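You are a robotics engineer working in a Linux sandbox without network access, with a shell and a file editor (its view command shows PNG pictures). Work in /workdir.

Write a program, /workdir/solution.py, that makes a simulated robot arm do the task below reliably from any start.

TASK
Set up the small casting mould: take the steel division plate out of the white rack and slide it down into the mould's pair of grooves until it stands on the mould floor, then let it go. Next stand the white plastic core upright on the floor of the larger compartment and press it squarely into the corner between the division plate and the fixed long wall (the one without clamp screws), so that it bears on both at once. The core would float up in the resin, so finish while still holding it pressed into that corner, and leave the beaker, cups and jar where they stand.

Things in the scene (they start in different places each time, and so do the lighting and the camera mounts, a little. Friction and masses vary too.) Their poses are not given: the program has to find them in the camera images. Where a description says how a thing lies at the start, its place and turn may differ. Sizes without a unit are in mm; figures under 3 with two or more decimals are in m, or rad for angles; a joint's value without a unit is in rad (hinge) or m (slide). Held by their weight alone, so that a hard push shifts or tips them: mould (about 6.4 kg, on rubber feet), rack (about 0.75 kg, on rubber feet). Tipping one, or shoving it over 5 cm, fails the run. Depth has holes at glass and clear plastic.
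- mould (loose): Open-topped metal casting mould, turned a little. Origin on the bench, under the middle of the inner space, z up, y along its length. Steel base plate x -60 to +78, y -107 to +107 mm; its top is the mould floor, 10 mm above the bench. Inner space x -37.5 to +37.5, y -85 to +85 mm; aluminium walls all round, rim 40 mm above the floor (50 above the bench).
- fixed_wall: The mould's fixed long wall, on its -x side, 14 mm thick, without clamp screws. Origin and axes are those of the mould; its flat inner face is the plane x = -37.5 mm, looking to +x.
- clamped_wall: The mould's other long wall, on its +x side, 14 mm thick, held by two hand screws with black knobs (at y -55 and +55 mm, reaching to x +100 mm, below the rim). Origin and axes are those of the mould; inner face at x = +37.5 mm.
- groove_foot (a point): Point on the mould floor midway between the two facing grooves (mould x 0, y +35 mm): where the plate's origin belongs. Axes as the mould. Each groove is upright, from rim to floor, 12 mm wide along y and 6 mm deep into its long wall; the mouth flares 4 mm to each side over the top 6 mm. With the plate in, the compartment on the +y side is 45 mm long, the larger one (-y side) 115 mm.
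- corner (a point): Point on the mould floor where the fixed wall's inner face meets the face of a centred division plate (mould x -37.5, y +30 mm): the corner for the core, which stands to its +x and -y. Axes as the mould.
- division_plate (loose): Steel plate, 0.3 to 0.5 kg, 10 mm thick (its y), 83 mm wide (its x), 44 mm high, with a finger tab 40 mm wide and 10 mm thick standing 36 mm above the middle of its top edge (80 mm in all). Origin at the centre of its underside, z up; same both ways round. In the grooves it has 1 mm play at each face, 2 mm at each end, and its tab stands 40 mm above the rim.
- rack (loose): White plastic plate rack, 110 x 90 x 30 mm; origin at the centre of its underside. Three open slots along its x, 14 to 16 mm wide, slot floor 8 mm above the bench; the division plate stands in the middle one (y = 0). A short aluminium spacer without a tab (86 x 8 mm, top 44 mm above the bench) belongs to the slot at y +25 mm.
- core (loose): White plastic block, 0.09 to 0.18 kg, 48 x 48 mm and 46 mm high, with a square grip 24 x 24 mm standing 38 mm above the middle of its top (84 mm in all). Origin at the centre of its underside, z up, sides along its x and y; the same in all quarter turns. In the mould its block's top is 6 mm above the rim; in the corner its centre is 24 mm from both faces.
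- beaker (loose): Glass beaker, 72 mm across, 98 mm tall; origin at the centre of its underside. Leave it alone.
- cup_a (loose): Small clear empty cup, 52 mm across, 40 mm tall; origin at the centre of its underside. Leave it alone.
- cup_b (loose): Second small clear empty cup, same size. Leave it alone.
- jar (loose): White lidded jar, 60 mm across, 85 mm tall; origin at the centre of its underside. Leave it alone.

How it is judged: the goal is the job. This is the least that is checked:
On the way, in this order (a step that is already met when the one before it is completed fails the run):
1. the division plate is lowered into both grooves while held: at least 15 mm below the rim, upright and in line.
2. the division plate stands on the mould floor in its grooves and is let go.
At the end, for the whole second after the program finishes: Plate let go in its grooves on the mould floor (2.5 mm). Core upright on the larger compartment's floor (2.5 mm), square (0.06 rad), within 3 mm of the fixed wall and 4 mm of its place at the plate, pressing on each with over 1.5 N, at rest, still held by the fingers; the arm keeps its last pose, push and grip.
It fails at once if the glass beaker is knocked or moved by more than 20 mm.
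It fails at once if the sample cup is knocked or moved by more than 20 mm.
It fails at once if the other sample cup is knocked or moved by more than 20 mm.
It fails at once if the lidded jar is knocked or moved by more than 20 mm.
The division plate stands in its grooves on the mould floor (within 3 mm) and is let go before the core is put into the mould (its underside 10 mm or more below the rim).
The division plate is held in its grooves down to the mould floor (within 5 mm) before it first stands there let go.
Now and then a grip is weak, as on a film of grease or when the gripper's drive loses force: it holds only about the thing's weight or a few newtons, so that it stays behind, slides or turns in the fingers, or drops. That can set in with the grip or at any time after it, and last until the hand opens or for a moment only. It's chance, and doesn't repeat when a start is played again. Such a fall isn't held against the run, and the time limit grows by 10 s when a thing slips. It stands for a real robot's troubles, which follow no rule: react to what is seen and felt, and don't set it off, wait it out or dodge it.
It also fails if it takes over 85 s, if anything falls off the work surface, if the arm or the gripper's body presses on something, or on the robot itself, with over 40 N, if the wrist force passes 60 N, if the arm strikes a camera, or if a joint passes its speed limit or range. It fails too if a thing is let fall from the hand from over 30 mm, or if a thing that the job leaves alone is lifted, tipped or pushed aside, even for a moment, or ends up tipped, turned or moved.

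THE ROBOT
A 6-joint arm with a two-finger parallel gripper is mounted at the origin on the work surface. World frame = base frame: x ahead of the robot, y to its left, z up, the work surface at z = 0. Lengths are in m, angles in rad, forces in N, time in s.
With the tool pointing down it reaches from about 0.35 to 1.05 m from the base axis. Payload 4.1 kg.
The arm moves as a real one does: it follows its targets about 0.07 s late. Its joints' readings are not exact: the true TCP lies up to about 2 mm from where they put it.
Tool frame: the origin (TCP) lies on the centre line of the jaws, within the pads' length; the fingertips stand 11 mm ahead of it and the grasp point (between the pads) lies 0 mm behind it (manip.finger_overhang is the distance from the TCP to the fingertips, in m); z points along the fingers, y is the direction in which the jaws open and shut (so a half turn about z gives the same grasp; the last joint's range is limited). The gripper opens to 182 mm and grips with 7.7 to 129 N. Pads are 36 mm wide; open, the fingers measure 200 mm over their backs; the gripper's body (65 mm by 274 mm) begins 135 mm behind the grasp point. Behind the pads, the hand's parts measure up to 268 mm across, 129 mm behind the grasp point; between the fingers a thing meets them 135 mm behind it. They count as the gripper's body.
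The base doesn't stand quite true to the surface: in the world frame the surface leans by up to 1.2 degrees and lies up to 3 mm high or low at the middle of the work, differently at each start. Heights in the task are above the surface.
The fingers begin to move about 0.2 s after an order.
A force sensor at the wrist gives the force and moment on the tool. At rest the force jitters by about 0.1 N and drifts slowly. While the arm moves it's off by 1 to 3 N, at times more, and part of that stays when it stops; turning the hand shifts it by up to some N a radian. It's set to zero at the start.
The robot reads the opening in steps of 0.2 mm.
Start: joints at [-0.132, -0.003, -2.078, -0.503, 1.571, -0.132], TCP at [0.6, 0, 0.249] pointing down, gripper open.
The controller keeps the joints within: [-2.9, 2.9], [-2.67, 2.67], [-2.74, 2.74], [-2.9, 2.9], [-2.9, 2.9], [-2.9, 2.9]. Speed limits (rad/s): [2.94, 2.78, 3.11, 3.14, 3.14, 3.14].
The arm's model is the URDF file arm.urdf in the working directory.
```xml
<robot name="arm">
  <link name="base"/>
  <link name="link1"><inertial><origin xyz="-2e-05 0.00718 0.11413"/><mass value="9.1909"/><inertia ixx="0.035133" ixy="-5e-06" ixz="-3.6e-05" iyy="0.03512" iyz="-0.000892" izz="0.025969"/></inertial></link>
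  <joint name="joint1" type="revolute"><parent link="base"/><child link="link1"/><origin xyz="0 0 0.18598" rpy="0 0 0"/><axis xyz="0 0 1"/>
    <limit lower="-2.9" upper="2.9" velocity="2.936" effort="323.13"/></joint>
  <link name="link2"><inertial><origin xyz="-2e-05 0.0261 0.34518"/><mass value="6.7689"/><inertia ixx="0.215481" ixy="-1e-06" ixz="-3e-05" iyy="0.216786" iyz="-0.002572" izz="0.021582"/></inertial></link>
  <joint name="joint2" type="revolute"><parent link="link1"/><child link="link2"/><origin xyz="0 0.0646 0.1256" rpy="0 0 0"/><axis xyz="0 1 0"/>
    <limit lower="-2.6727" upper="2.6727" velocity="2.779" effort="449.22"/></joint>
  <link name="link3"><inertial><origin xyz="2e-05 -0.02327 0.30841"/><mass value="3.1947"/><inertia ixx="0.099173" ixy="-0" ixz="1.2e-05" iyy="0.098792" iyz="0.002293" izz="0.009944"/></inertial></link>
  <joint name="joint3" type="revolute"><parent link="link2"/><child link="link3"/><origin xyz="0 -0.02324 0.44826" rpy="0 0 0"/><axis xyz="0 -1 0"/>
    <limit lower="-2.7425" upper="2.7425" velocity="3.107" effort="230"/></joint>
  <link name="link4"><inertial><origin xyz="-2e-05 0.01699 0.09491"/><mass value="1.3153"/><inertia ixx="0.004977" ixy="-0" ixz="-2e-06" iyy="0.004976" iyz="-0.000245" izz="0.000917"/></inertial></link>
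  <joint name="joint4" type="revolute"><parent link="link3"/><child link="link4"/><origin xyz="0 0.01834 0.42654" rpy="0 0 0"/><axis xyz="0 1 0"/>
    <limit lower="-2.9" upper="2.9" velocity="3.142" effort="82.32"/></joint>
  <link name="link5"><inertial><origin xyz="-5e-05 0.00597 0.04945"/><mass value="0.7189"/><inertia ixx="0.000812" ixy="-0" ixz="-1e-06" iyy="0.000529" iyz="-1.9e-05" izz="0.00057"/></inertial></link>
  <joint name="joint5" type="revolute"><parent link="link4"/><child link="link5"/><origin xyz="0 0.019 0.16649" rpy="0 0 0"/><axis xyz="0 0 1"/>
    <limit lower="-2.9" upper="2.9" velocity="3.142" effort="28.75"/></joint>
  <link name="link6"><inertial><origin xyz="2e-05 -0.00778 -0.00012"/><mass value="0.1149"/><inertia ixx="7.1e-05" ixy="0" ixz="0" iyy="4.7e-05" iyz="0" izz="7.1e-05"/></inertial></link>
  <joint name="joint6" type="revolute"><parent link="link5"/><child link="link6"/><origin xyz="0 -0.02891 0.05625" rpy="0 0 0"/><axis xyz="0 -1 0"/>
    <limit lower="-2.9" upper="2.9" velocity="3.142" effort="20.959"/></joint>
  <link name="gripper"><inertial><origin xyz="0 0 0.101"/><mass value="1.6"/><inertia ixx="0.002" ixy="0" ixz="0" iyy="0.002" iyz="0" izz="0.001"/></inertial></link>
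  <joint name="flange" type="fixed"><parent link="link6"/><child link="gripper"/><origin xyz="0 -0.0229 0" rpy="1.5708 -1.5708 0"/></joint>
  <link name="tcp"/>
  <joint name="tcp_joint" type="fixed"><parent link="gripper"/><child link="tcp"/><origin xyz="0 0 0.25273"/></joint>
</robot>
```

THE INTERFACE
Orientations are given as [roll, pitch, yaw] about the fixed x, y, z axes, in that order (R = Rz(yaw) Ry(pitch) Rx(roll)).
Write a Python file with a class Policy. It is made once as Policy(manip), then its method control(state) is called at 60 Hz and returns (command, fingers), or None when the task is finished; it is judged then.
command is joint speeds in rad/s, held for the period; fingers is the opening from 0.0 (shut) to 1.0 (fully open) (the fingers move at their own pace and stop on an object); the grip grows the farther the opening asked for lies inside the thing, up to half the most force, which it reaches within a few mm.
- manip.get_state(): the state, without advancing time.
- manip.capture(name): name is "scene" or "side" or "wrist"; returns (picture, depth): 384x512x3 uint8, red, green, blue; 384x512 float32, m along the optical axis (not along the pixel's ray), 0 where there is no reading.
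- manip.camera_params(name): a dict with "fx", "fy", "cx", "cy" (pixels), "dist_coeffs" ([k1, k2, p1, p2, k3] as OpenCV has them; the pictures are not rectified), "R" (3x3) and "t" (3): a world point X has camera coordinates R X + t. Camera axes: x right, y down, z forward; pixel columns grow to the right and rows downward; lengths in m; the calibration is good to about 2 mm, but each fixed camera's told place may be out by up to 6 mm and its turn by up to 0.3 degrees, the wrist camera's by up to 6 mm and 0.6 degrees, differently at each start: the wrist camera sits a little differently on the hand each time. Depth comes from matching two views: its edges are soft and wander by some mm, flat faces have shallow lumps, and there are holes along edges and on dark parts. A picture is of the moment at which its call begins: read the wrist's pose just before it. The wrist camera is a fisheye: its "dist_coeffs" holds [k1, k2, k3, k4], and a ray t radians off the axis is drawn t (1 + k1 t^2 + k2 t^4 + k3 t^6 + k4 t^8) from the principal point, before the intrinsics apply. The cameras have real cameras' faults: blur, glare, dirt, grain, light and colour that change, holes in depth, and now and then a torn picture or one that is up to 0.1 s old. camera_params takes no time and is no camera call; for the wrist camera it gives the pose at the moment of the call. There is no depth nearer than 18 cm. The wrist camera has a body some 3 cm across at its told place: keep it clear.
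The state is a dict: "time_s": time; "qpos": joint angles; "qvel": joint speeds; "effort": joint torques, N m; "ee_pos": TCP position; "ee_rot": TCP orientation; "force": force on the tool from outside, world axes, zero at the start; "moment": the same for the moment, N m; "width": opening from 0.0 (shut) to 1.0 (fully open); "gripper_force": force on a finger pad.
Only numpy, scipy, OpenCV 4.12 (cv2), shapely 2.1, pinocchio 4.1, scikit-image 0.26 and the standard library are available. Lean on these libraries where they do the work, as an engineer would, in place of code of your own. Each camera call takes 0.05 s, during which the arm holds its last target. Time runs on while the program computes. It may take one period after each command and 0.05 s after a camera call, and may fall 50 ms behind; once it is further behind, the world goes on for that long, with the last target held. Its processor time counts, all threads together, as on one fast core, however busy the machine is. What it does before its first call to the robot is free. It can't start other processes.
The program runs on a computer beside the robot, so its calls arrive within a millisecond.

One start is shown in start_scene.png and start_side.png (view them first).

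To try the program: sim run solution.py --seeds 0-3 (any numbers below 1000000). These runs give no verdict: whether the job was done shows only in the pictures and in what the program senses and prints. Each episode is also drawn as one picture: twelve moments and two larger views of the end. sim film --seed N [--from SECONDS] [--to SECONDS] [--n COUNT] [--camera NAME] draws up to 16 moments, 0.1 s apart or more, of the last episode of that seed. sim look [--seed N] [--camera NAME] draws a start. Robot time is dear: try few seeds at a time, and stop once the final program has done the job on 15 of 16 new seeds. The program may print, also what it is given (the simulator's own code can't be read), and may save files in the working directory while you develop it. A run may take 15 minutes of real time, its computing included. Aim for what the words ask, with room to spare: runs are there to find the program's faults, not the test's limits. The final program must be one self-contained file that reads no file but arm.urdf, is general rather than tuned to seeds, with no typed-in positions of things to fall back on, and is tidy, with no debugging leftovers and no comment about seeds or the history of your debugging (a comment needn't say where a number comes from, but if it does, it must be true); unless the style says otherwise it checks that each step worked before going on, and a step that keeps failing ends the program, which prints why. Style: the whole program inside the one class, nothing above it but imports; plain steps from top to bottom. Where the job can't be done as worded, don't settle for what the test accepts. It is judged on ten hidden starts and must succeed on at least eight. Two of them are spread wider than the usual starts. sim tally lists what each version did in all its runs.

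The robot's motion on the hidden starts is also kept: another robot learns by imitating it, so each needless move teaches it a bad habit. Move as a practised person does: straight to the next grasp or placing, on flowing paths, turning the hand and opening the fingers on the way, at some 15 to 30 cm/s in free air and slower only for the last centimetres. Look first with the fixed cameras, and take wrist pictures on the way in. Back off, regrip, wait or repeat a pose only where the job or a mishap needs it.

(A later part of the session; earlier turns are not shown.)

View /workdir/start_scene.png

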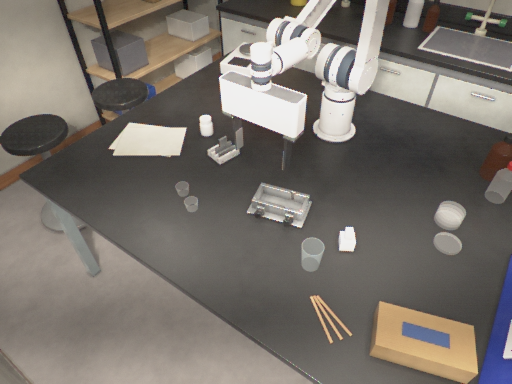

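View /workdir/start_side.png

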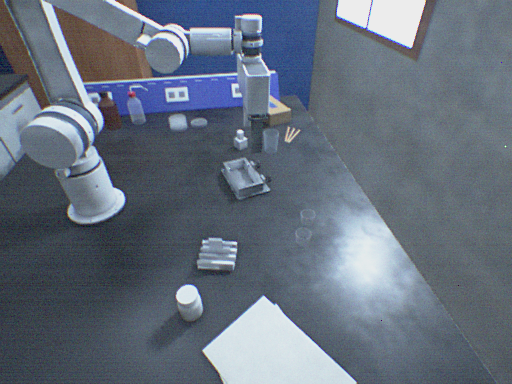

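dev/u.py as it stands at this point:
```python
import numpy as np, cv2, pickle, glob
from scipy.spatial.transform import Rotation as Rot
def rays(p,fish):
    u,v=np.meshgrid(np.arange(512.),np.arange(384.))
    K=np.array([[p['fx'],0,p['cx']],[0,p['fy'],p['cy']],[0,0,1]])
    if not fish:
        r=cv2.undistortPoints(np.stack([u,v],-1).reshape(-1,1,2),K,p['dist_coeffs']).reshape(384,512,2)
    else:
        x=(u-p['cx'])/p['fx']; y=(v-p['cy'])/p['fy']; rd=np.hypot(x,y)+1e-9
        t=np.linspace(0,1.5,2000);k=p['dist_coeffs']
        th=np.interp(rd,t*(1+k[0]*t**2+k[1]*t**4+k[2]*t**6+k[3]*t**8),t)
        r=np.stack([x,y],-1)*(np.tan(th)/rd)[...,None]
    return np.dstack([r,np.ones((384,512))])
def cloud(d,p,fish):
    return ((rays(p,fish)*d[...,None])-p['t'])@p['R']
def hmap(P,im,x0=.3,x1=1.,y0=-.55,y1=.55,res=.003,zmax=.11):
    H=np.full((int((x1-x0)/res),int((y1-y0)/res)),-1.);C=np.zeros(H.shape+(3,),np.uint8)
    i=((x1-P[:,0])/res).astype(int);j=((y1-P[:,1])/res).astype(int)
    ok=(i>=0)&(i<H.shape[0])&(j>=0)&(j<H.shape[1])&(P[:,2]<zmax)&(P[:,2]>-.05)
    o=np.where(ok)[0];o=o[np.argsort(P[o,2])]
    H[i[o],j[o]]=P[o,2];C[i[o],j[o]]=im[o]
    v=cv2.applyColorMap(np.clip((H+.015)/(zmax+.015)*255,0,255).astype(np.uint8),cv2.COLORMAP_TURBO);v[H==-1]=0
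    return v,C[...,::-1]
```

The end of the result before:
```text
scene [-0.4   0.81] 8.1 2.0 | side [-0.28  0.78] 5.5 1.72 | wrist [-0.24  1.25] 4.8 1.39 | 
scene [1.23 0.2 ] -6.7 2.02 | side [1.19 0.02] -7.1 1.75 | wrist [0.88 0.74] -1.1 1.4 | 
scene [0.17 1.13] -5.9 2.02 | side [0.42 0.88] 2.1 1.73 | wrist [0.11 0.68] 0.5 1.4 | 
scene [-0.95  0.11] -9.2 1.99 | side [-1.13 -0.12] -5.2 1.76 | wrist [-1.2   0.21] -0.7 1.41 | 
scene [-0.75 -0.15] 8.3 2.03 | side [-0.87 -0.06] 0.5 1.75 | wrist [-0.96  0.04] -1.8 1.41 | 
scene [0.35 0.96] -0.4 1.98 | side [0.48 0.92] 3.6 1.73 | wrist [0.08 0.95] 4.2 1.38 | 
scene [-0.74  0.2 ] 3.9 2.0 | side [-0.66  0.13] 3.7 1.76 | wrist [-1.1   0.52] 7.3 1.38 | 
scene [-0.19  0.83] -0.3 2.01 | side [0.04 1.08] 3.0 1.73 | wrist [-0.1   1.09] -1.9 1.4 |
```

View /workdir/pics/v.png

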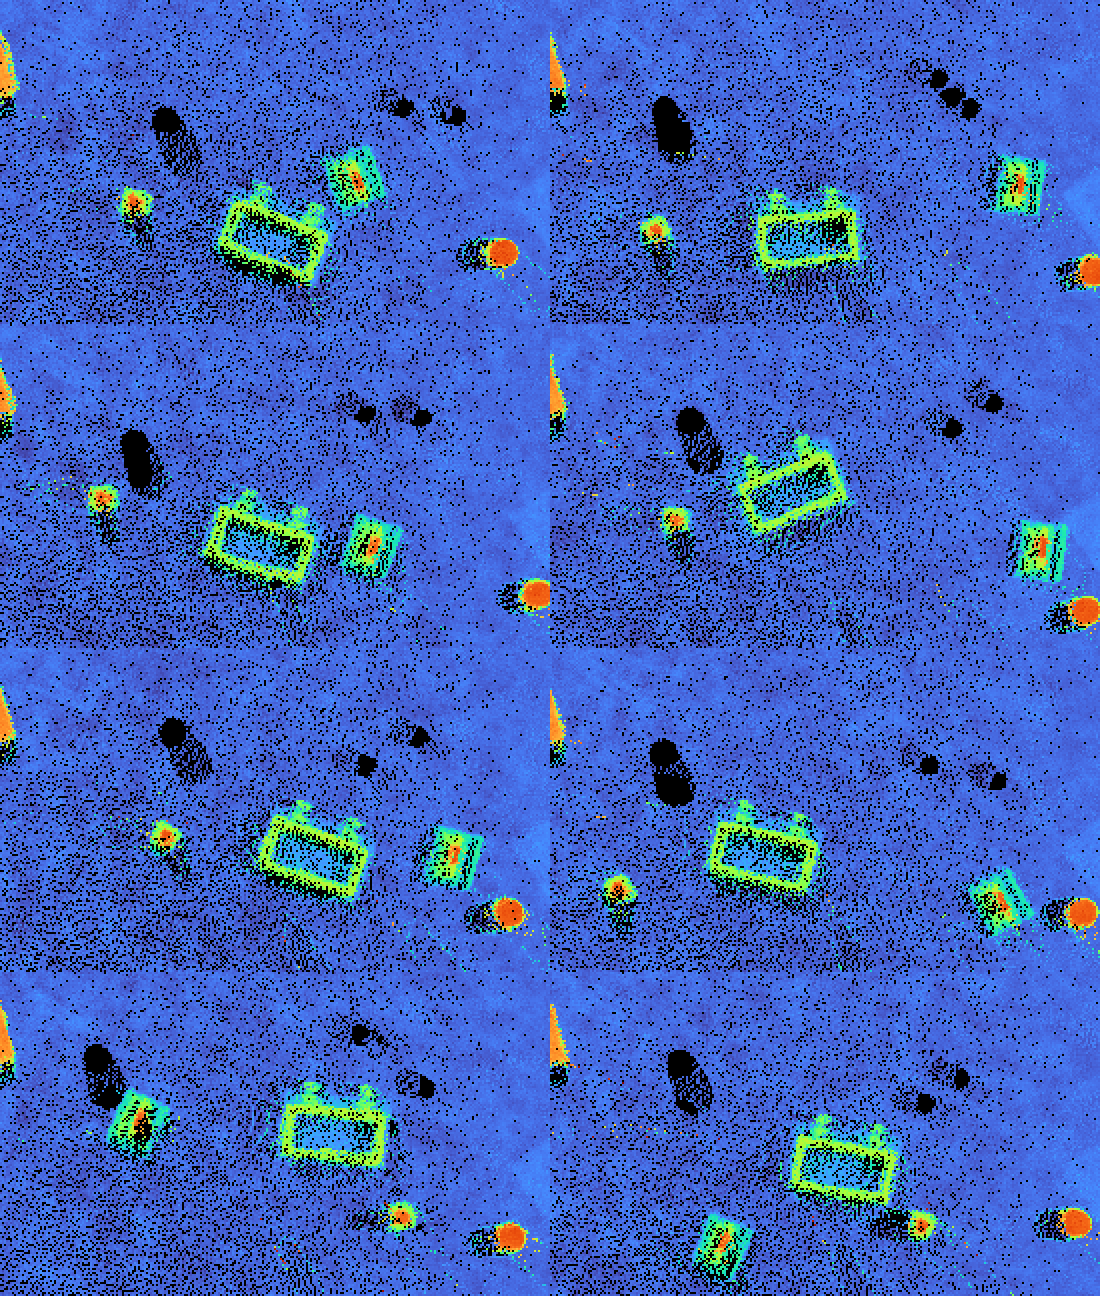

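```bash
cd /workdir/dev; cat > v3.py <<'E'
from u import *
def scat(P,a,b,ra,rb,s=4):
    im=np.zeros((int((rb[1]-rb[0])*s),int((ra[1]-ra[0])*s),3),np.uint8)
    for g in range(-200,200,10):
        cv2.line(im,(int((g-ra[0])*s),0),(int((g-ra[0])*s),2000),(60,60,60) if g else (0,0,160));cv2.line(im,(0,int((g-rb[0])*s)),(2000,int((g-rb[0])*s)),(60,60,60) if g else (0,0,160))
    for p in P: cv2.circle(im,(int((p[a]-ra[0])*s),int((p[b]-rb[0])*s)),1,(255,255,255),-1)
    return im
if __name__=='__main__':
  rows=[]
  for f in sorted(glob.glob('/workdir/data/g*'))[:3]:
    o=pickle.load(open(f,'rb'));st=o['state']
    im,d,p=o['wrist'][0];P=cloud(d,p,1)[d>0]
    R=Rot.from_euler('xyz',st['ee_rot']).as_matrix()
    print(R.T@(-p['R'].T@p['t']-st['ee_pos']))
    Q=(P-st['ee_pos'])@R*1e3;Q=Q[(Q[:,2]<40)&(abs(Q[:,0])<60)&(abs(Q[:,1])<130)]
    rows.append(np.hstack([scat(Q,1,2,(-120,120),(-70,30)),scat(Q[Q[:,1]>0],0,2,(-40,40),(-70,30)),scat(Q[Q[:,1]<0],0,2,(-40,40),(-70,30))]))
  cv2.imwrite('/workdir/pics/v.png',np.vstack(rows))
E
python3 v3.py
```

View /workdir/pics/v.png

```text
[ 0.08474276  0.01286499 -0.23195925]
[ 0.08475435  0.01288822 -0.23200944]
[ 0.08474552  0.01288809 -0.2319876 ]
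```

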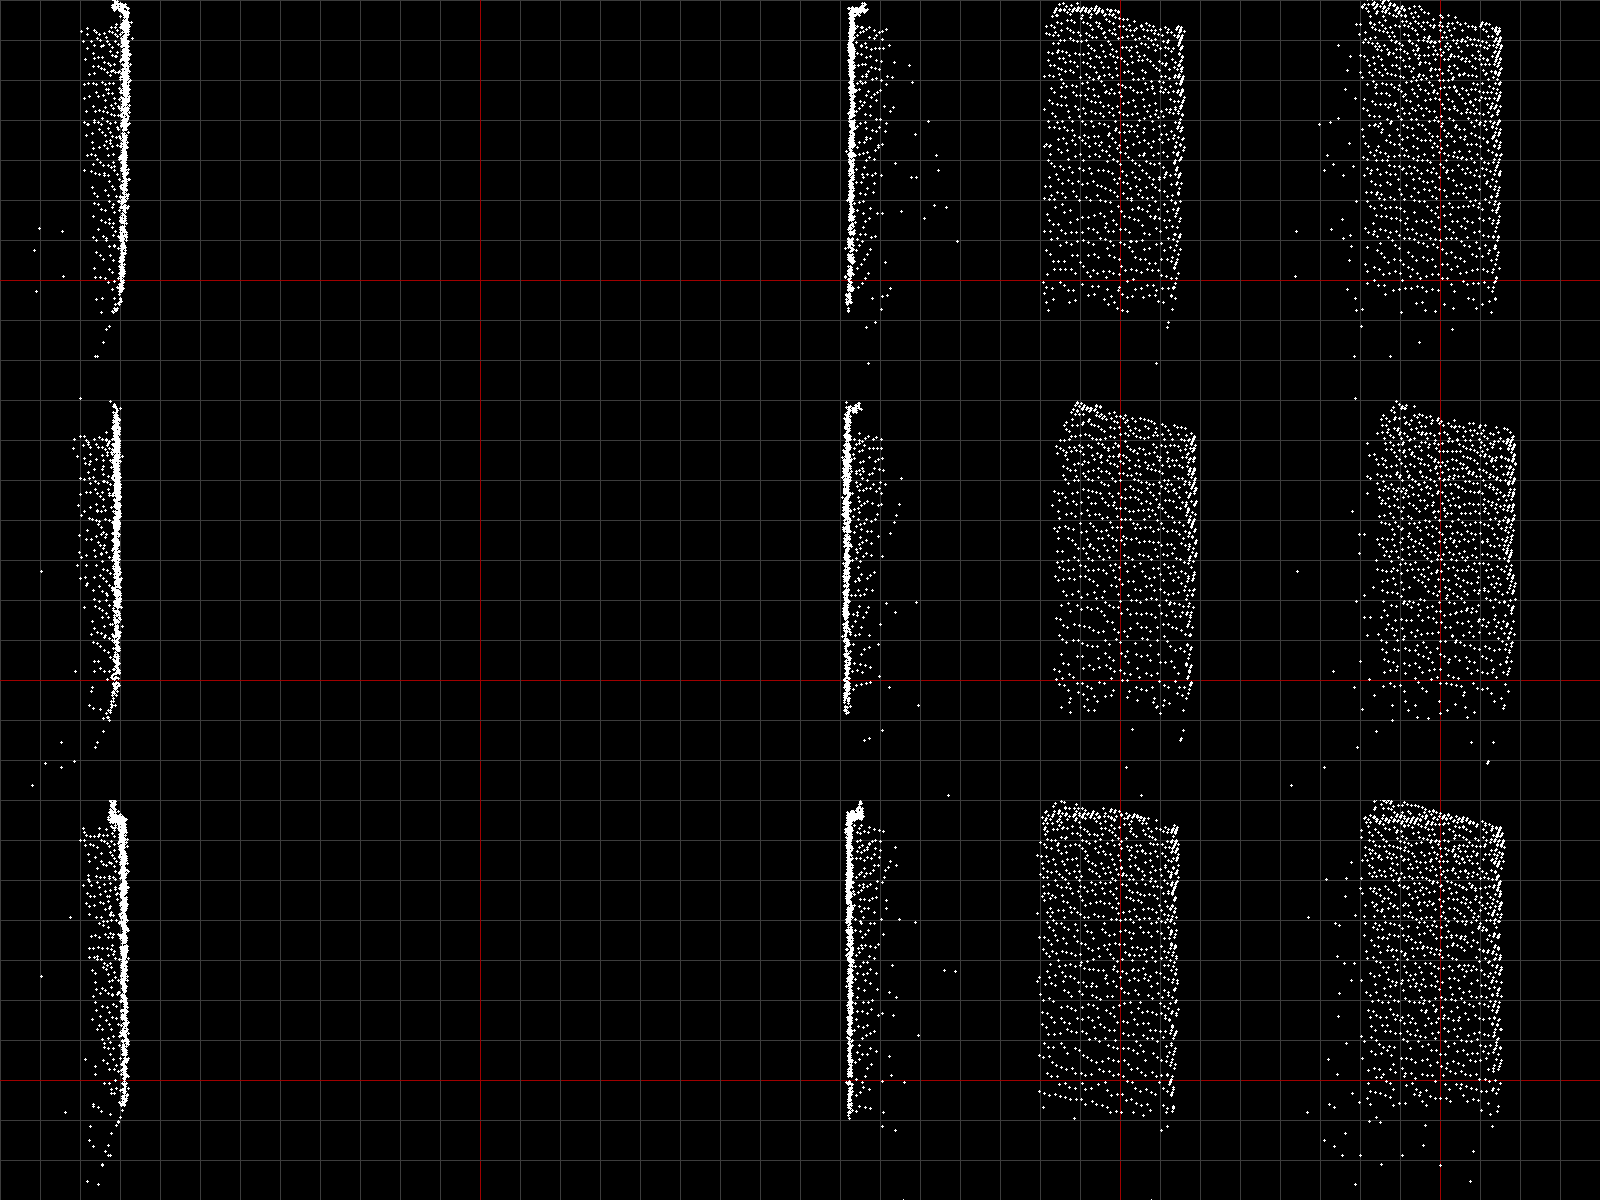

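```bash
cd /workdir/dev; cat > base.py <<'E'
import os
import cv2
import numpy as np
import pinocchio as pin
from scipy import ndimage
from scipy.optimize import least_squares
from scipy.spatial.transform import Rotation


class Policy:
    DT = 1 / 60
    MOULD = np.array([
        [-60, 78, -107, 107, 0, 10],
        [-51.5, -37.5, -99, 99, 10, 50], [37.5, 51.5, -99, 99, 10, 50],
        [-37.5, 37.5, -99, -85, 10, 50], [-37.5, 37.5, 85, 99, 10, 50],
        [52, 100, -66, -44, 10, 40], [52, 100, 44, 66, 10, 40]]) / 1000
    PLATE = np.array([[-41.5, 41.5, -5, 5, 0, 44], [-20, 20, -5, 5, 44, 80]]) / 1000
    RACK = np.array([[-55, 55, -45, 45, 0, 30], [-41.5, 41.5, -5, 5, 8, 52], [-20, 20, -5, 5, 52, 88]]) / 1000
    CORE = np.array([[-24, 24, -24, 24, 0, 46], [-12, 12, -12, 12, 46, 84]]) / 1000
    CELL=.004
    AREA=np.array([[.25,-.65],[1.05,.65]])

    def __init__(self, manip):
        cv2.setNumThreads(1)
        self.model = pin.buildModelFromUrdf("arm.urdf")
        self.data = self.model.createData()
        self.tcp = self.model.getFrameId("tcp")
        self.manip = manip
        self.rays = {}
        self.script = self.run()

    def control(self, state):
        self.state = state
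        return next(self.script, None)

    def cloud(self, name):
        cam = self.manip.camera_params(name)
        _, depth = self.manip.capture(name)
        return self.tocloud(name,cam,depth)
    def tocloud(self,name,cam,depth):
        if name not in self.rays:
            u, v = np.meshgrid(np.arange(512.), np.arange(384.))
            xy = np.dstack([(u - cam["cx"]) / cam["fx"], (v - cam["cy"]) / cam["fy"]])
            if name == "wrist":
                t = np.linspace(0, 1.5, 1500)
                r = np.hypot(xy[...,0],xy[...,1])
                drawn = t * np.polyval([*cam["dist_coeffs"][3::-1], 1], t * t)
                xy *= (np.tan(np.interp(r, drawn, t)) / r)[..., None]
            else:
                xy = cv2.undistortPoints(xy.reshape(-1, 1, 2), np.eye(3), cam["dist_coeffs"]).reshape(xy.shape)
            self.rays[name] = np.dstack([xy, np.ones_like(u)])
        ok = depth > 0
        return (self.rays[name][ok] * depth[ok][:, None] - cam["t"]) @ cam["R"]

    def plane(self,P):
        P=P[::7];P=P[(P[:,0]>.3)&(P[:,0]<.95)&(abs(P[:,1])<.55)]
        A=np.c_[P[:,:2],np.ones(len(P))];w=np.abs(P[:,2])<.025
        for tol in (.012,.006,.004,.004):
            c=np.linalg.lstsq(A[w],P[w,2],rcond=None)[0];w=np.abs(A@c-P[:,2])<tol
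        return c

    def heightmap(self,P):
        shape=np.round((self.AREA[1]-self.AREA[0])/self.CELL).astype(int)
        ij=np.round((P[:,:2]-self.AREA[0])/self.CELL).astype(int)
        ok=(ij>=0).all(1)&(ij<shape).all(1)&(P[:,2]<.13)
        H=np.zeros(shape,np.float32)
        np.maximum.at(H,tuple(ij[ok].T),P[ok,2].astype(np.float32))
        return cv2.morphologyEx(H,cv2.MORPH_CLOSE,np.ones((2,2)))

    def search(self,H,boxes,span):
        n=int(np.hypot(abs(boxes[:,:2]).max(),abs(boxes[:,2:4]).max())/self.CELL)+4
        gx,gy=np.mgrid[-n:n+1,-n:n+1]*self.CELL
        best=(9,)
        for yaw in np.arange(-span/2,span/2,np.pi/18):
            x=np.cos(yaw)*gx+np.sin(yaw)*gy;y=-np.sin(yaw)*gx+np.cos(yaw)*gy
            T=np.zeros(gx.shape,np.float32)
            for b in boxes:
                T=np.maximum(T,((x>b[0])&(x<b[1])&(y>b[2])&(y<b[3]))*np.float32(b[5]))
            S=cv2.dilate((T>0).astype(np.float32),np.ones((5,5)))
            E=(cv2.filter2D(H*H,-1,S,borderType=0)-2*cv2.filter2D(H,-1,T,borderType=0))/(T*T).sum()+1
            i=np.unravel_index(E.argmin(),E.shape)
            best=min(best,(E[i],*(self.AREA[0]+np.array(i)*self.CELL),yaw))
        return np.array(best)

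    # motion
    def frame(self,pose):
        R=Rotation.from_euler('xyz',[np.pi,pose[4],pose[3]]).as_matrix()
        return self.bench*pin.SE3(R,pose[:3].copy())
    def move(self,goal,speed=.19):
        d=np.array(goal,float)-self.goal
        L=np.linalg.norm(d[:3])
        T=max(L/speed,np.sqrt(L/.25),np.abs(d[3:]).max()/1.1,.1)
        self.strokes.append((self.clock,T,d));self.goal=self.goal+d
        return T
    def tick(self):
        self.clock+=self.DT
        self.strokes=[s for s in self.strokes if self.clock<s[0]+s[1]]
        self.pose=self.goal.copy()
        for t0,T,d in self.strokes:
            u=(self.clock-t0)/T
            self.pose-=(1-u*u*(3-2*u))*d
        want=self.frame(self.pose);q=self.q.copy()
        for _ in range(2):
            J=pin.computeFrameJacobian(self.model,self.data,q,self.tcp)
            pin.framesForwardKinematics(self.model,self.data,q)
            q+=np.linalg.solve(J,pin.log6(self.data.oMf[self.tcp].actInv(want)).vector)
        v=(q-self.q)/self.DT
        v/=max(1,abs(v).max()/2.2)
        self.q+=v*self.DT
        yield v,self.opening/.182
    def wait(self,T):
        for _ in range(int(round(T/self.DT))): yield from self.tick()
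    def start(self):
        cl=[self.cloud(n) for n in ('scene','side')]
        cs=[self.plane(P) for P in cl];c=np.mean(cs,0)
        n=np.r_[-c[:2],1];n/=np.linalg.norm(n)
        self.bench=pin.SE3(Rotation.align_vectors([n],[[0,0,1]])[0].as_matrix(),np.array([0,0,c[2]]))
        for P,k in zip(cl,cs): P[:,2]-=P[:,:2]@k[:2]+k[2]
        H=self.heightmap(np.vstack(cl))
        self.found=[self.search(H,b,s) for b,s in ((self.MOULD,2*np.pi),(self.RACK,np.pi),(self.CORE,np.pi/2))]
        self.q=self.state['qpos'].copy();self.clock=0;self.strokes=[];self.opening=.182
        p=self.bench.actInv(self.state['ee_pos'])
        self.goal=np.r_[p,0,0];self.pose=self.goal.copy()
E
cat > t1.py <<'E'
from base import *
import pickle,glob,time,os
os.chdir('/workdir')
s=Policy(None)
for f in sorted(glob.glob('/workdir/data/g*')):
    o=pickle.load(open(f,'rb'));it={n:iter(o[n]) for n in ('scene','side')}
    s.cloud=lambda n:s.tocloud(n,o[n][0][2],o[n][0][1]);s.state=o['state']
    t=time.time();s.start();print(np.round(s.found,3).tolist(),round(time.time()-t,2))
E
OMP_NUM_THREADS=1 python3 t1.py
```

```text
Traceback (most recent call last):
  File "/workdir/dev/t1.py", line 4, in <module>
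    s=Policy(None)
  File "/workdir/dev/base.py", line 30, in __init__
    self.script = self.run()
                  ^^^^^^^^
AttributeError: 'Policy' object has no attribute 'run'
```

```bash
cd /workdir/dev; sed -i 's/^s=Policy(None)/Policy.run=lambda s:None\ns=Policy(None)/' t1.py; OMP_NUM_THREADS=1 python3 t1.py
cat base.py > c1.py; cat >> c1.py <<'E'
    def snap(self,tag):
        st=self.manip.get_state();p=self.manip.camera_params('wrist');im,d=self.manip.capture('wrist')
        self.log.append((tag,st,p,im,d))
        print(tag,round(st['time_s'],2),round(self.clock,2),(st['qpos']-self.q).round(4),st['force'].round(1))
    def run(self):
        import pickle
        self.log=[]
        self.start();self.snap('start');print(self.found)
        m,r,c=self.found
        wrap=lambda a,p:(a+p/2)%p-p/2
        self.opening=.05
        for tag,o,per in (('rack',r,np.pi),('mould',m,np.pi),('core',c,np.pi/2)):
            y=wrap(o[3],per);xy=o[1:3]
            if tag=='mould': xy=xy+.035*np.array([-np.sin(y),np.cos(y)])
            for k,(z,dy) in enumerate(((.15,0),(.115,0),(.15,np.pi/2),(.15,-np.pi/2))):
                T=self.move([*xy,z,y+dy,0]);yield from self.wait(T+.3);self.snap(tag+str(k))
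        pickle.dump(dict(log=self.log,found=self.found,bench=self.bench.homogeneous),open('/workdir/data/w%d.pkl'%os.getpid(),'wb'))
E
cd ..; sim run dev/c1.py --seeds 0-2
```

```text
[[0.385, 0.474, 0.006, -0.349], [0.268, 0.598, -0.158, 0.349], [0.259, 0.55, 0.286, -0.087]] 0.61
[[0.434, 0.478, 0.038, 0.175], [0.21, 0.582, -0.386, 0.0], [0.242, 0.494, 0.342, 0.262]] 0.73
[[0.412, 0.51, 0.034, -0.349], [0.268, 0.506, -0.19, -0.349], [0.332, 0.606, 0.35, -0.087]] 0.47
[[0.323, 0.618, 0.07, 0.349], [0.241, 0.502, -0.43, 0.0], [0.187, 0.562, 0.302, 0.087]] 0.49
[[0.366, 0.534, -0.074, -0.349], [0.228, 0.534, -0.354, -0.175], [0.244, 0.578, 0.222, -0.785]] 0.58
[[0.363, 0.534, 0.126, -0.175], [0.215, 0.446, -0.35, 0.524], [0.317, 0.474, 0.414, -0.087]] 0.5
[[0.415, 0.63, -0.114, -0.175], [0.279, 0.654, 0.282, -0.524], [0.239, 0.466, -0.254, -0.087]] 0.48
[[0.318, 0.558, -0.034, -0.175], [0.224, 0.406, 0.21, -0.349], [0.208, 0.446, -0.186, -0.087]] 0.46
seed 0: ran (23.69 s, 0.24 s of it while the program computed)
  peaks (forces smoothed over 0.04 s; joint_speed as a share of its limit): {'wrist_N': 2.42, 'joint_speed': 0.52}
  printed:
    start 0.34 0 [ 0.0001  0.     -0.     -0.     -0.0001  0.    ] [-0.   0.   0.1]
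    [array([ 0.3851127 ,  0.474     ,  0.006     , -0.34906585]), array([ 0.26826805,  0.598     , -0.158     ,  0.34906585]), array([ 0.25850266,  0.55      ,  0.286     , -0.08726646])]
    rack0 1.68 1.28 [ 0.002  -0.0023  0.002   0.0014 -0.0007  0.0005] [-0.4  0.2 -0.2]
    rack1 2.39 1.95 [-0.0006  0.0035 -0.001  -0.0006 -0.0007 -0.0003] [-0.3  0.2 -0.3]
    rack2 4.17 3.68 [-0.      0.0002 -0.0015 -0.0031 -0.0007  0.0002] [-1.  -0.8  0. ]
    rack3 7.38 6.83 [-0.     -0.001   0.0002 -0.0011  0.0008 -0.0007] [ 0.9 -0.4 -0.1]
    mould0 8.93 8.33 [-0.0025 -0.0027  0.0026 -0.0009 -0.0003  0.0007] [ 0.1 -0.1  0.3]
    mould1 9.64 9.0 [-0.      0.0029 -0.001   0.002  -0.0003 -0.0005] [ 0.6 -0.3 -0.2]
    mould2 11.43 10.73 [ 0.001  -0.0005 -0.0015 -0.0029 -0.0003  0.0003] [-0.8 -0.5 -0.3]
    mould3 14.62 13.88 [ 0.001  -0.0005  0.0002 -0.001   0.0011 -0.0007] [ 0.5 -1.3 -0.2]
    core0 16.64 15.85 [-0.0012 -0.0026  0.0019 -0.0001 -0.0008  0.001 ] [0.1 0.2 0.1]
    core1 17.36 16.52 [-0.      0.004   0.0031  0.0011  0.0003 -0.0003] [-0.2  0.  -0.1]
    core2 19.14 18.25 [ 0.0008  0.     -0.002  -0.003   0.0009  0.0002] [-1.  -0.6  0.1]
    core3 22.34 21.4 [ 0.0009 -0.001   0.0002 -0.001   0.0008 -0.0007] [ 0.7 -0.6 -0. ]
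seed 1: ran (26.36 s, 0.34 s of it while the program computed)
  peaks (forces smoothed over 0.04 s; joint_speed as a share of its limit): {'wrist_N': 2.3, 'joint_speed': 0.52}
  printed:
    start 0.44 0 [-0.  0. -0.  0. -0. -0.] [-0.1 -0.1 -0.1]
    [array([0.32331139, 0.618     , 0.07      , 0.34906585]), array([ 2.41388083e-01,  5.02000000e-01, -4.30000000e-01,  2.22044605e-16]), array([0.18689781, 0.562     , 0.302     , 0.08726646])]
    rack0 3.17 2.68 [-0.0009  0.0002  0.0007 -0.0002 -0.     -0.0001] [-0.   0.2 -0. ]
    rack1 3.89 3.35 [-0.0002  0.0033  0.0031 -0.0007  0.0001 -0.0004] [ 0.1  0.  -0. ]
    rack2 5.67 5.08 [-0.001   0.0001 -0.002  -0.003  -0.      0.    ] [0.2 0.9 0. ]
    rack3 8.88 8.23 [-0.0009 -0.0004  0.0002 -0.001   0.0001 -0.0008] [-0.8  0.2  0.1]
    mould0 12.07 11.38 [ 0.0009 -0.0006  0.0002 -0.0006 -0.0012 -0.0001] [ 0.1 -0.  -0.1]
    mould1 12.79 12.05 [ 0.0009  0.0041  0.0035  0.0012  0.0004 -0.0001] [0.  0.3 0.3]
    mould2 14.57 13.78 [ 0.0009 -0.     -0.002  -0.0029  0.0004 -0.    ] [-0.1  1.3 -0. ]
    mould3 17.77 16.93 [ 0.0009 -0.0009  0.0002 -0.001   0.0004 -0.0008] [-0.6  0.1  0. ]
    core0 19.31 18.42 [-0.0031 -0.0031  0.0016 -0.0001 -0.0008  0.0012] [ 0.5 -0.2 -0. ]
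    core1 20.02 19.08 [-0.0001  0.0041  0.0031  0.0009 -0.0002  0.0002] [ 0.1  0.2 -0.1]
    core2 21.81 20.82 [ 0.0003  0.0001 -0.002  -0.003  -0.0002 -0.0001] [0.3 0.8 0.4]
    core3 25.01 23.97 [ 0.0003 -0.001   0.0002 -0.001  -0.0002 -0.0008] [-0.4 -0.   0. ]
seed 2: ran (24.3 s, 0.35 s of it while the program computed)
  peaks (forces smoothed over 0.04 s; joint_speed as a share of its limit): {'wrist_N': 2.33, 'joint_speed': 0.52}
  printed:
    start 0.45 0 [-0.0001 -0.     -0.      0.      0.     -0.    ] [ 0.1  0.1 -0.1]
    [array([ 0.41193146,  0.51      ,  0.034     , -0.34906585]), array([ 0.26774418,  0.506     , -0.19      , -0.34906585]), array([ 0.33193362,  0.606     ,  0.35      , -0.08726646])]
    rack0 2.05 1.55 [-0.0022 -0.0016 -0.0002 -0.0003 -0.0007  0.0001] [ 0.1 -0.1 -0. ]
    rack1 2.77 2.22 [-0.0033  0.0038  0.     -0.0007  0.0008 -0.0012] [-0.   0.1 -0.4]
    rack2 4.55 3.95 [-0.0014 -0.0004 -0.0016 -0.003   0.0008  0.0003] [0.2 0.3 0.1]
    rack3 7.75 7.1 [ 0.0003 -0.0004  0.0002 -0.0011  0.0008 -0.0007] [-0.6 -0.1 -0.2]
    mould0 9.53 8.83 [ 0.0014 -0.0022  0.001   0.0014  0.0007  0.0009] [ 0.  -0.4  0.1]
    mould1 10.25 9.5 [ 0.0002  0.0037  0.0041  0.001   0.0007 -0.0007] [ 0.  -0.5 -0.1]
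    mould2 12.03 11.23 [ 0.0014 -0.0005 -0.002  -0.003   0.0007  0.0003] [ 0.3 -0.   0.2]
    mould3 15.23 14.38 [ 0.0014 -0.0005  0.0002 -0.0011  0.0007 -0.0007] [-0.4 -0.1  0. ]
    core0 17.25 16.35 [-0.0028 -0.0027  0.0022 -0.0001 -0.      0.0009] [ 0.1  0.1 -0.1]
    core1 17.97 17.02 [-0.0001  0.0044  0.0019  0.0006 -0.     -0.0003] [ 0.1 -0.2 -0. ]
    core2 19.75 18.75 [ 0.0007  0.0002 -0.0021 -0.003  -0.0001  0.0001] [-0.2  0.2  0.1]
    core3 22.95 21.9 [ 0.0007 -0.0009  0.0002 -0.001  -0.0001 -0.0008] [-0.1 -0.1  0. ]
seed 0 drawn, picture: /workdir/pics/film_11_0.png
seed 1 drawn, picture: /workdir/pics/film_11_1.png
seed 2 drawn, picture: /workdir/pics/film_11_2.png
3 run
```

```bash
cd /workdir/dev; cat > v4.py <<'E'
from u import *
import sys
o=pickle.load(open(sorted(glob.glob('/workdir/data/w*'))[int(sys.argv[1])],'rb'));B=o['bench']
rows=[]
for tag,st,p,im,d in o['log']:
    if tag[-1] not in '01':continue
    P=(cloud(d,p,1)-B[:3,3])@B[:3,:3]
    z=cv2.applyColorMap(np.clip((P[...,2]+.01)/.11*255,0,255).astype(np.uint8),cv2.COLORMAP_TURBO);z[d==0]=0
    c=lambda a:cv2.resize(a[150:260,175:345],None,fx=2.6,fy=2.6,interpolation=0)
    rows.append(np.hstack([c(im[...,::-1]),c(z)]))
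cv2.imwrite('/workdir/pics/v.png',np.vstack([np.hstack(rows[i:i+2]) for i in (0,2,4)]))
E
python3 v4.py 0
```

View /workdir/pics/v.png

View /workdir/pics/film_11_0.png

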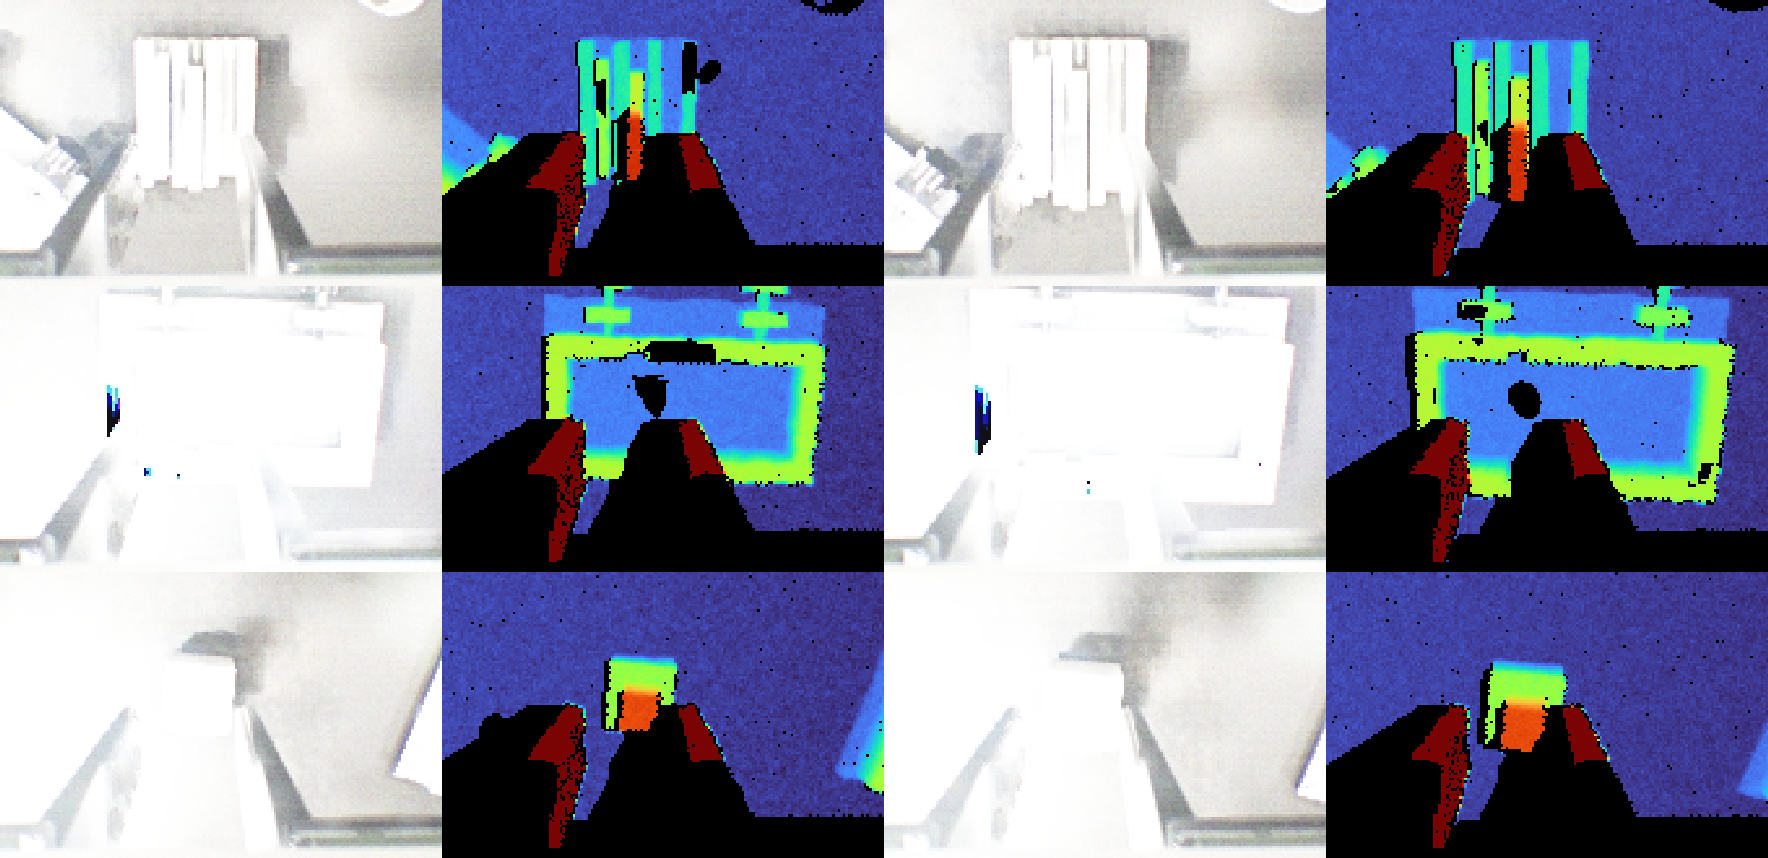

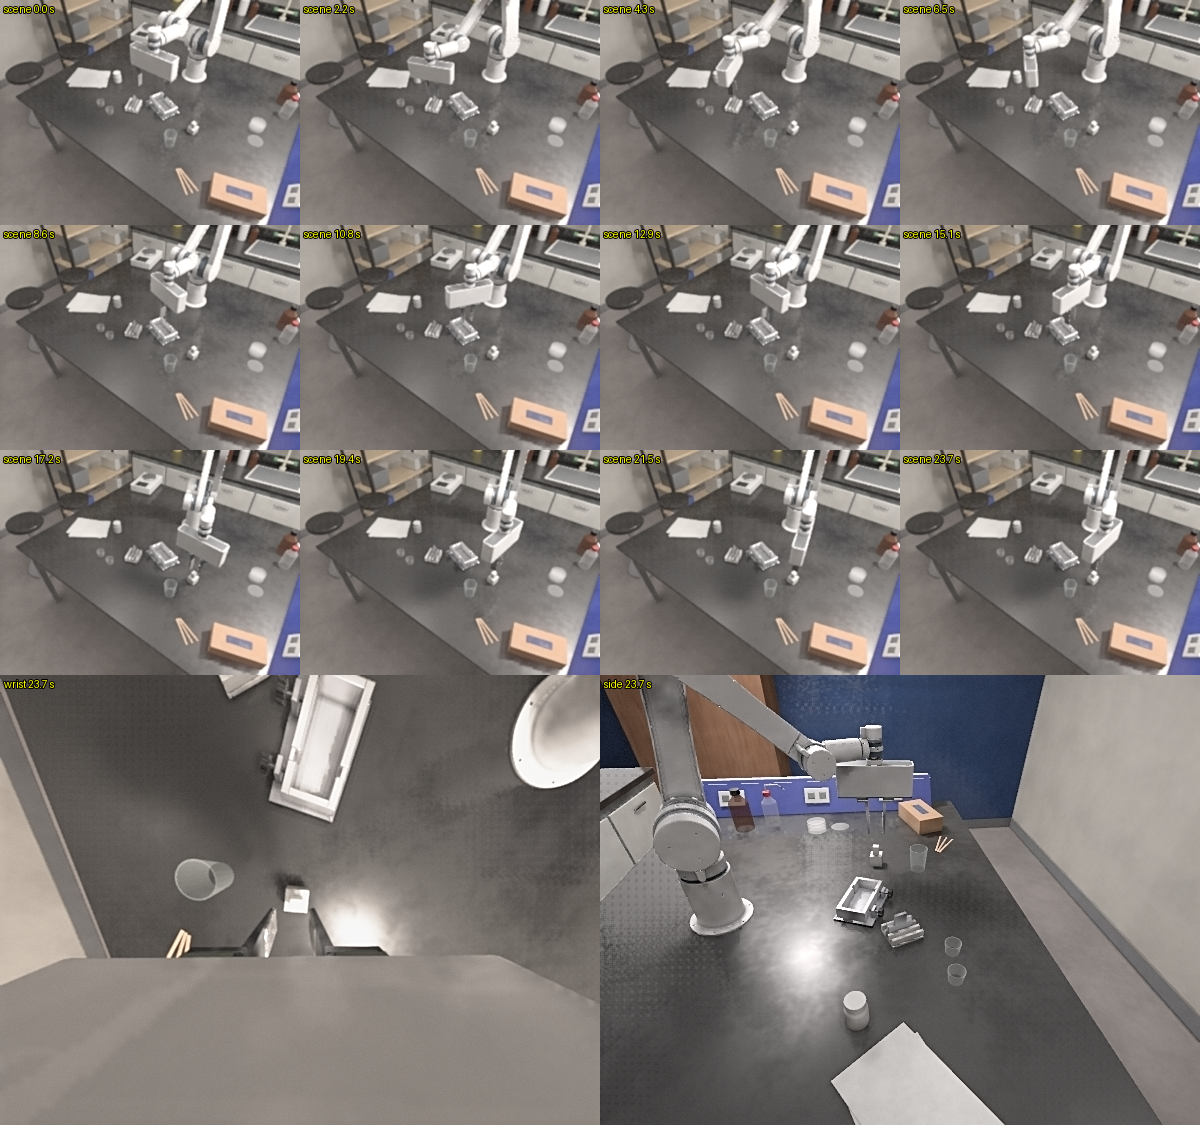

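```bash
cd /workdir/dev; cat > t2.py <<'E'
from base import *
from u import cloud,hmap
import pickle,glob,time,os
os.chdir('/workdir')
Policy.run=lambda s:None
s=Policy(None)
def sdf(L,boxes):
    c=(boxes[:,0::2]+boxes[:,1::2])/2;h=(boxes[:,1::2]-boxes[:,0::2])/2
    q=np.abs(L[:,None]-c)-h
    return (np.linalg.norm(np.maximum(q,0),axis=2)+np.minimum(q.max(2),0)).min(1)
def loc(P,x):
    return (P-[x[0],x[1],x[3]])@Rotation.from_euler('z',x[2]).as_matrix()
def fit(P,boxes,x0,zmin):
    x=np.r_[x0,0]
    for gate,sc in((.015,.004),(.005,.0012)):
        Q=P[P[:,2]>zmin];Q=Q[np.abs(sdf(loc(Q,x),boxes))<gate]
        r=least_squares(lambda x:sdf(loc(Q,x),boxes),x,loss='cauchy',f_scale=sc,x_scale=[1,1,20,1]);x=r.x
    return x,len(Q),np.median(abs(r.fun))
acc={}
for f in sorted(glob.glob('/workdir/data/w*')):
    o=pickle.load(open(f,'rb'));B=o['bench'];print(f)
    for tag,st,p,im,d in o['log']:
        P=s.tocloud('wrist',p,d);R=Rotation.from_euler('xyz',st['ee_rot']).as_matrix()
        Q=(P-st['ee_pos'])@R
        if tag=='start':
            # tilt from bench
            c=s.plane((P-B[:3,3])@B[:3,:3]);n=B[:3,:3]@np.r_[-c[:2],1]
            Rc=Rotation.align_vectors([R.T@B[:3,2]],[R.T@n/np.linalg.norm(n)])[0].as_matrix()
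            Q=Q@Rc.T
            m=[]
            for sg in (1,-1):
                F=Q[(abs(Q[:,1]*sg-.093)<.016)&(abs(Q[:,0])<.03)&(Q[:,2]>-.055)&(Q[:,2]<.022)]
                y=np.median(F[:,1]);I=F[(abs(F[:,1]-y)<.0015)];Fr=F[((F[:,1]-y)*sg>.002)&((F[:,1]-y)*sg<.007)&(F[:,2]<0)]
                m.append([np.median(Fr[:,0]),np.percentile(I[I[:,2]<0,0],2),y,np.percentile(I[:,2],99)])
            m=np.array(m);print((m*1e3).round(1).tolist())
            off=np.array([m[:,0].mean()-.018,m[:,2].mean(),m[:,3].mean()-.009])
            continue
        Q=Q@Rc.T-off
        P=((Q@R.T+st['ee_pos'])-B[:3,3])@B[:3,:3];P=P[Q[:,2]>.02]
        k={'m':0,'r':1,'c':2}[tag[0]];g=o['found'][k][1:]
        P=P[np.hypot(*(P[:,:2]-g[:2]).T)<.16]
        z0=np.median(P[abs(P[:,2])<.006,2]);z0=np.median(P[abs(P[:,2]-z0)<.004,2]);P[:,2]-=z0
        bx,zm=((s.MOULD[:5],.015),(s.RACK[1:],.035),(s.CORE,.01))[k]
        x,n,e=fit(P,bx,g,zm)
        print(tag,(x*[1e3,1e3,57.3,1e3]).round(1),n,round(e*1e3,2),'z0',round(z0*1e3,1))
        if tag[-1]=='0' or k==0 : acc.setdefault(k,[]).append(loc(P,x))
ims=[hmap(np.vstack(acc[k]),np.zeros((10**7,3),np.uint8),-.08,.11,-.12,.12,.001)[0] for k in (0,1)]
cv2.imwrite('pics/v.png',cv2.resize(np.hstack(ims),None,fx=4,fy=4,interpolation=0))
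E
python3 t2.py
```

View /workdir/pics/v.png

```text
/workdir/data/w3390.pkl
[[15.2, -18.1, 92.8, 5.1], [14.5, -18.5, -89.3, 4.7]]
rack0 [ 5.896e+02 -1.603e+02  1.960e+01  3.000e-01] 208 0.46 z0 -5.7
rack1 [ 5.900e+02 -1.613e+02  1.930e+01  4.000e-01] 310 0.44 z0 -5.7
rack2 [ 5.908e+02 -1.618e+02  1.840e+01  3.000e-01] 393 0.51 z0 -6.0
rack3 [ 5.907e+02 -1.603e+02  1.930e+01  5.000e-01] 434 0.43 z0 -6.0
mould0 [480.1   4.1 -21.8  29.5] 1957 1.09 z0 3.3
mould1 [467.3   3.  -21.8  23. ] 2418 2.0 z0 3.2
mould2 [477.3  -5.9 -21.3  29.6] 1185 0.86 z0 3.3
mould3 [477.9  -2.1 -21.8  29.5] 1940 1.0 z0 3.0
core0 [ 5.451e+02  2.836e+02 -9.800e+00  3.000e-01] 588 0.49 z0 -7.2
core1 [ 5.454e+02  2.826e+02 -1.030e+01  2.000e-01] 744 0.38 z0 -7.2
core2 [ 5.447e+02  2.827e+02 -1.100e+01  5.000e-01] 447 0.5 z0 -7.3
core3 [ 5.451e+02  2.841e+02 -9.200e+00  3.000e-01] 642 0.5 z0 -7.4
/workdir/data/w3392.pkl
[[15.7, -17.0, 87.6, 7.2], [14.9, -17.5, -95.1, 6.4]]
rack0 [ 5.007e+02 -4.331e+02 -5.400e+00  2.000e-01] 234 0.51 z0 5.4
rack1 [ 5.001e+02 -4.337e+02 -6.600e+00  3.000e-01] 285 0.39 z0 5.4
rack2 [ 5.008e+02 -4.329e+02 -7.200e+00  4.000e-01] 435 0.34 z0 5.1
rack3 [ 499.7 -432.9   -7.5    0.5] 466 0.36 z0 5.3
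mould0 [6.107e+02 6.810e+01 2.080e+01 3.000e-01] 2329 0.59 z0 4.5
mould1 [6.109e+02 6.790e+01 2.080e+01 3.000e-01] 3058 0.48 z0 4.7
mould2 [6.116e+02 6.700e+01 2.090e+01 3.000e-01] 1145 0.6 z0 4.5
mould3 [6.105e+02 6.820e+01 2.060e+01 3.000e-01] 2436 0.57 z0 4.4
core0 [5.552e+02 2.980e+02 3.700e+00 2.000e-01] 612 0.47 z0 4.2
core1 [5.553e+02 2.992e+02 3.000e+00 3.000e-01] 703 0.41 z0 4.3
core2 [5.550e+02 2.988e+02 2.600e+00 1.000e-01] 641 0.48 z0 4.3
core3 [5.542e+02 2.987e+02 4.000e+00 2.000e-01] 637 0.54 z0 4.1
/workdir/data/w3393.pkl
[[13.5, -19.4, 92.7, 8.5], [14.2, -17.7, -88.9, 6.3]]
rack0 [ 5.073e+02 -1.893e+02 -3.830e+01  3.000e-01] 234 1.13 z0 1.2
rack1 [ 5.072e+02 -1.899e+02 -3.840e+01  2.000e-01] 329 1.18 z0 1.0
rack2 [ 506.5 -186.9  -18.5   11.9] 377 0.67 z0 1.1
rack3 [ 5.040e+02 -1.973e+02 -1.840e+01 -1.000e-01] 470 0.4 z0 1.2
mould0 [ 5.036e+02  2.760e+01 -1.900e+01  1.000e-01] 2478 0.54 z0 0.2
mould1 [503.4  27.5 -19.    0. ] 3075 0.49 z0 0.0
mould2 [ 5.025e+02  2.620e+01 -1.890e+01 -1.000e-01] 1120 0.54 z0 0.1
mould3 [502.8  26.8 -19.   -0. ] 2415 0.58 z0 0.3
core0 [ 6.000e+02  3.429e+02 -2.000e+00 -1.000e-01] 557 0.43 z0 -0.9
core1 [ 6.001e+02  3.421e+02 -2.200e+00 -2.000e-01] 692 0.41 z0 -1.1
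core2 [ 5.994e+02  3.427e+02 -1.800e+00 -2.000e-01] 629 0.5 z0 -0.9
core3 [ 6.007e+02  3.418e+02 -1.800e+00 -4.000e-01] 657 0.52 z0 -0.8
```

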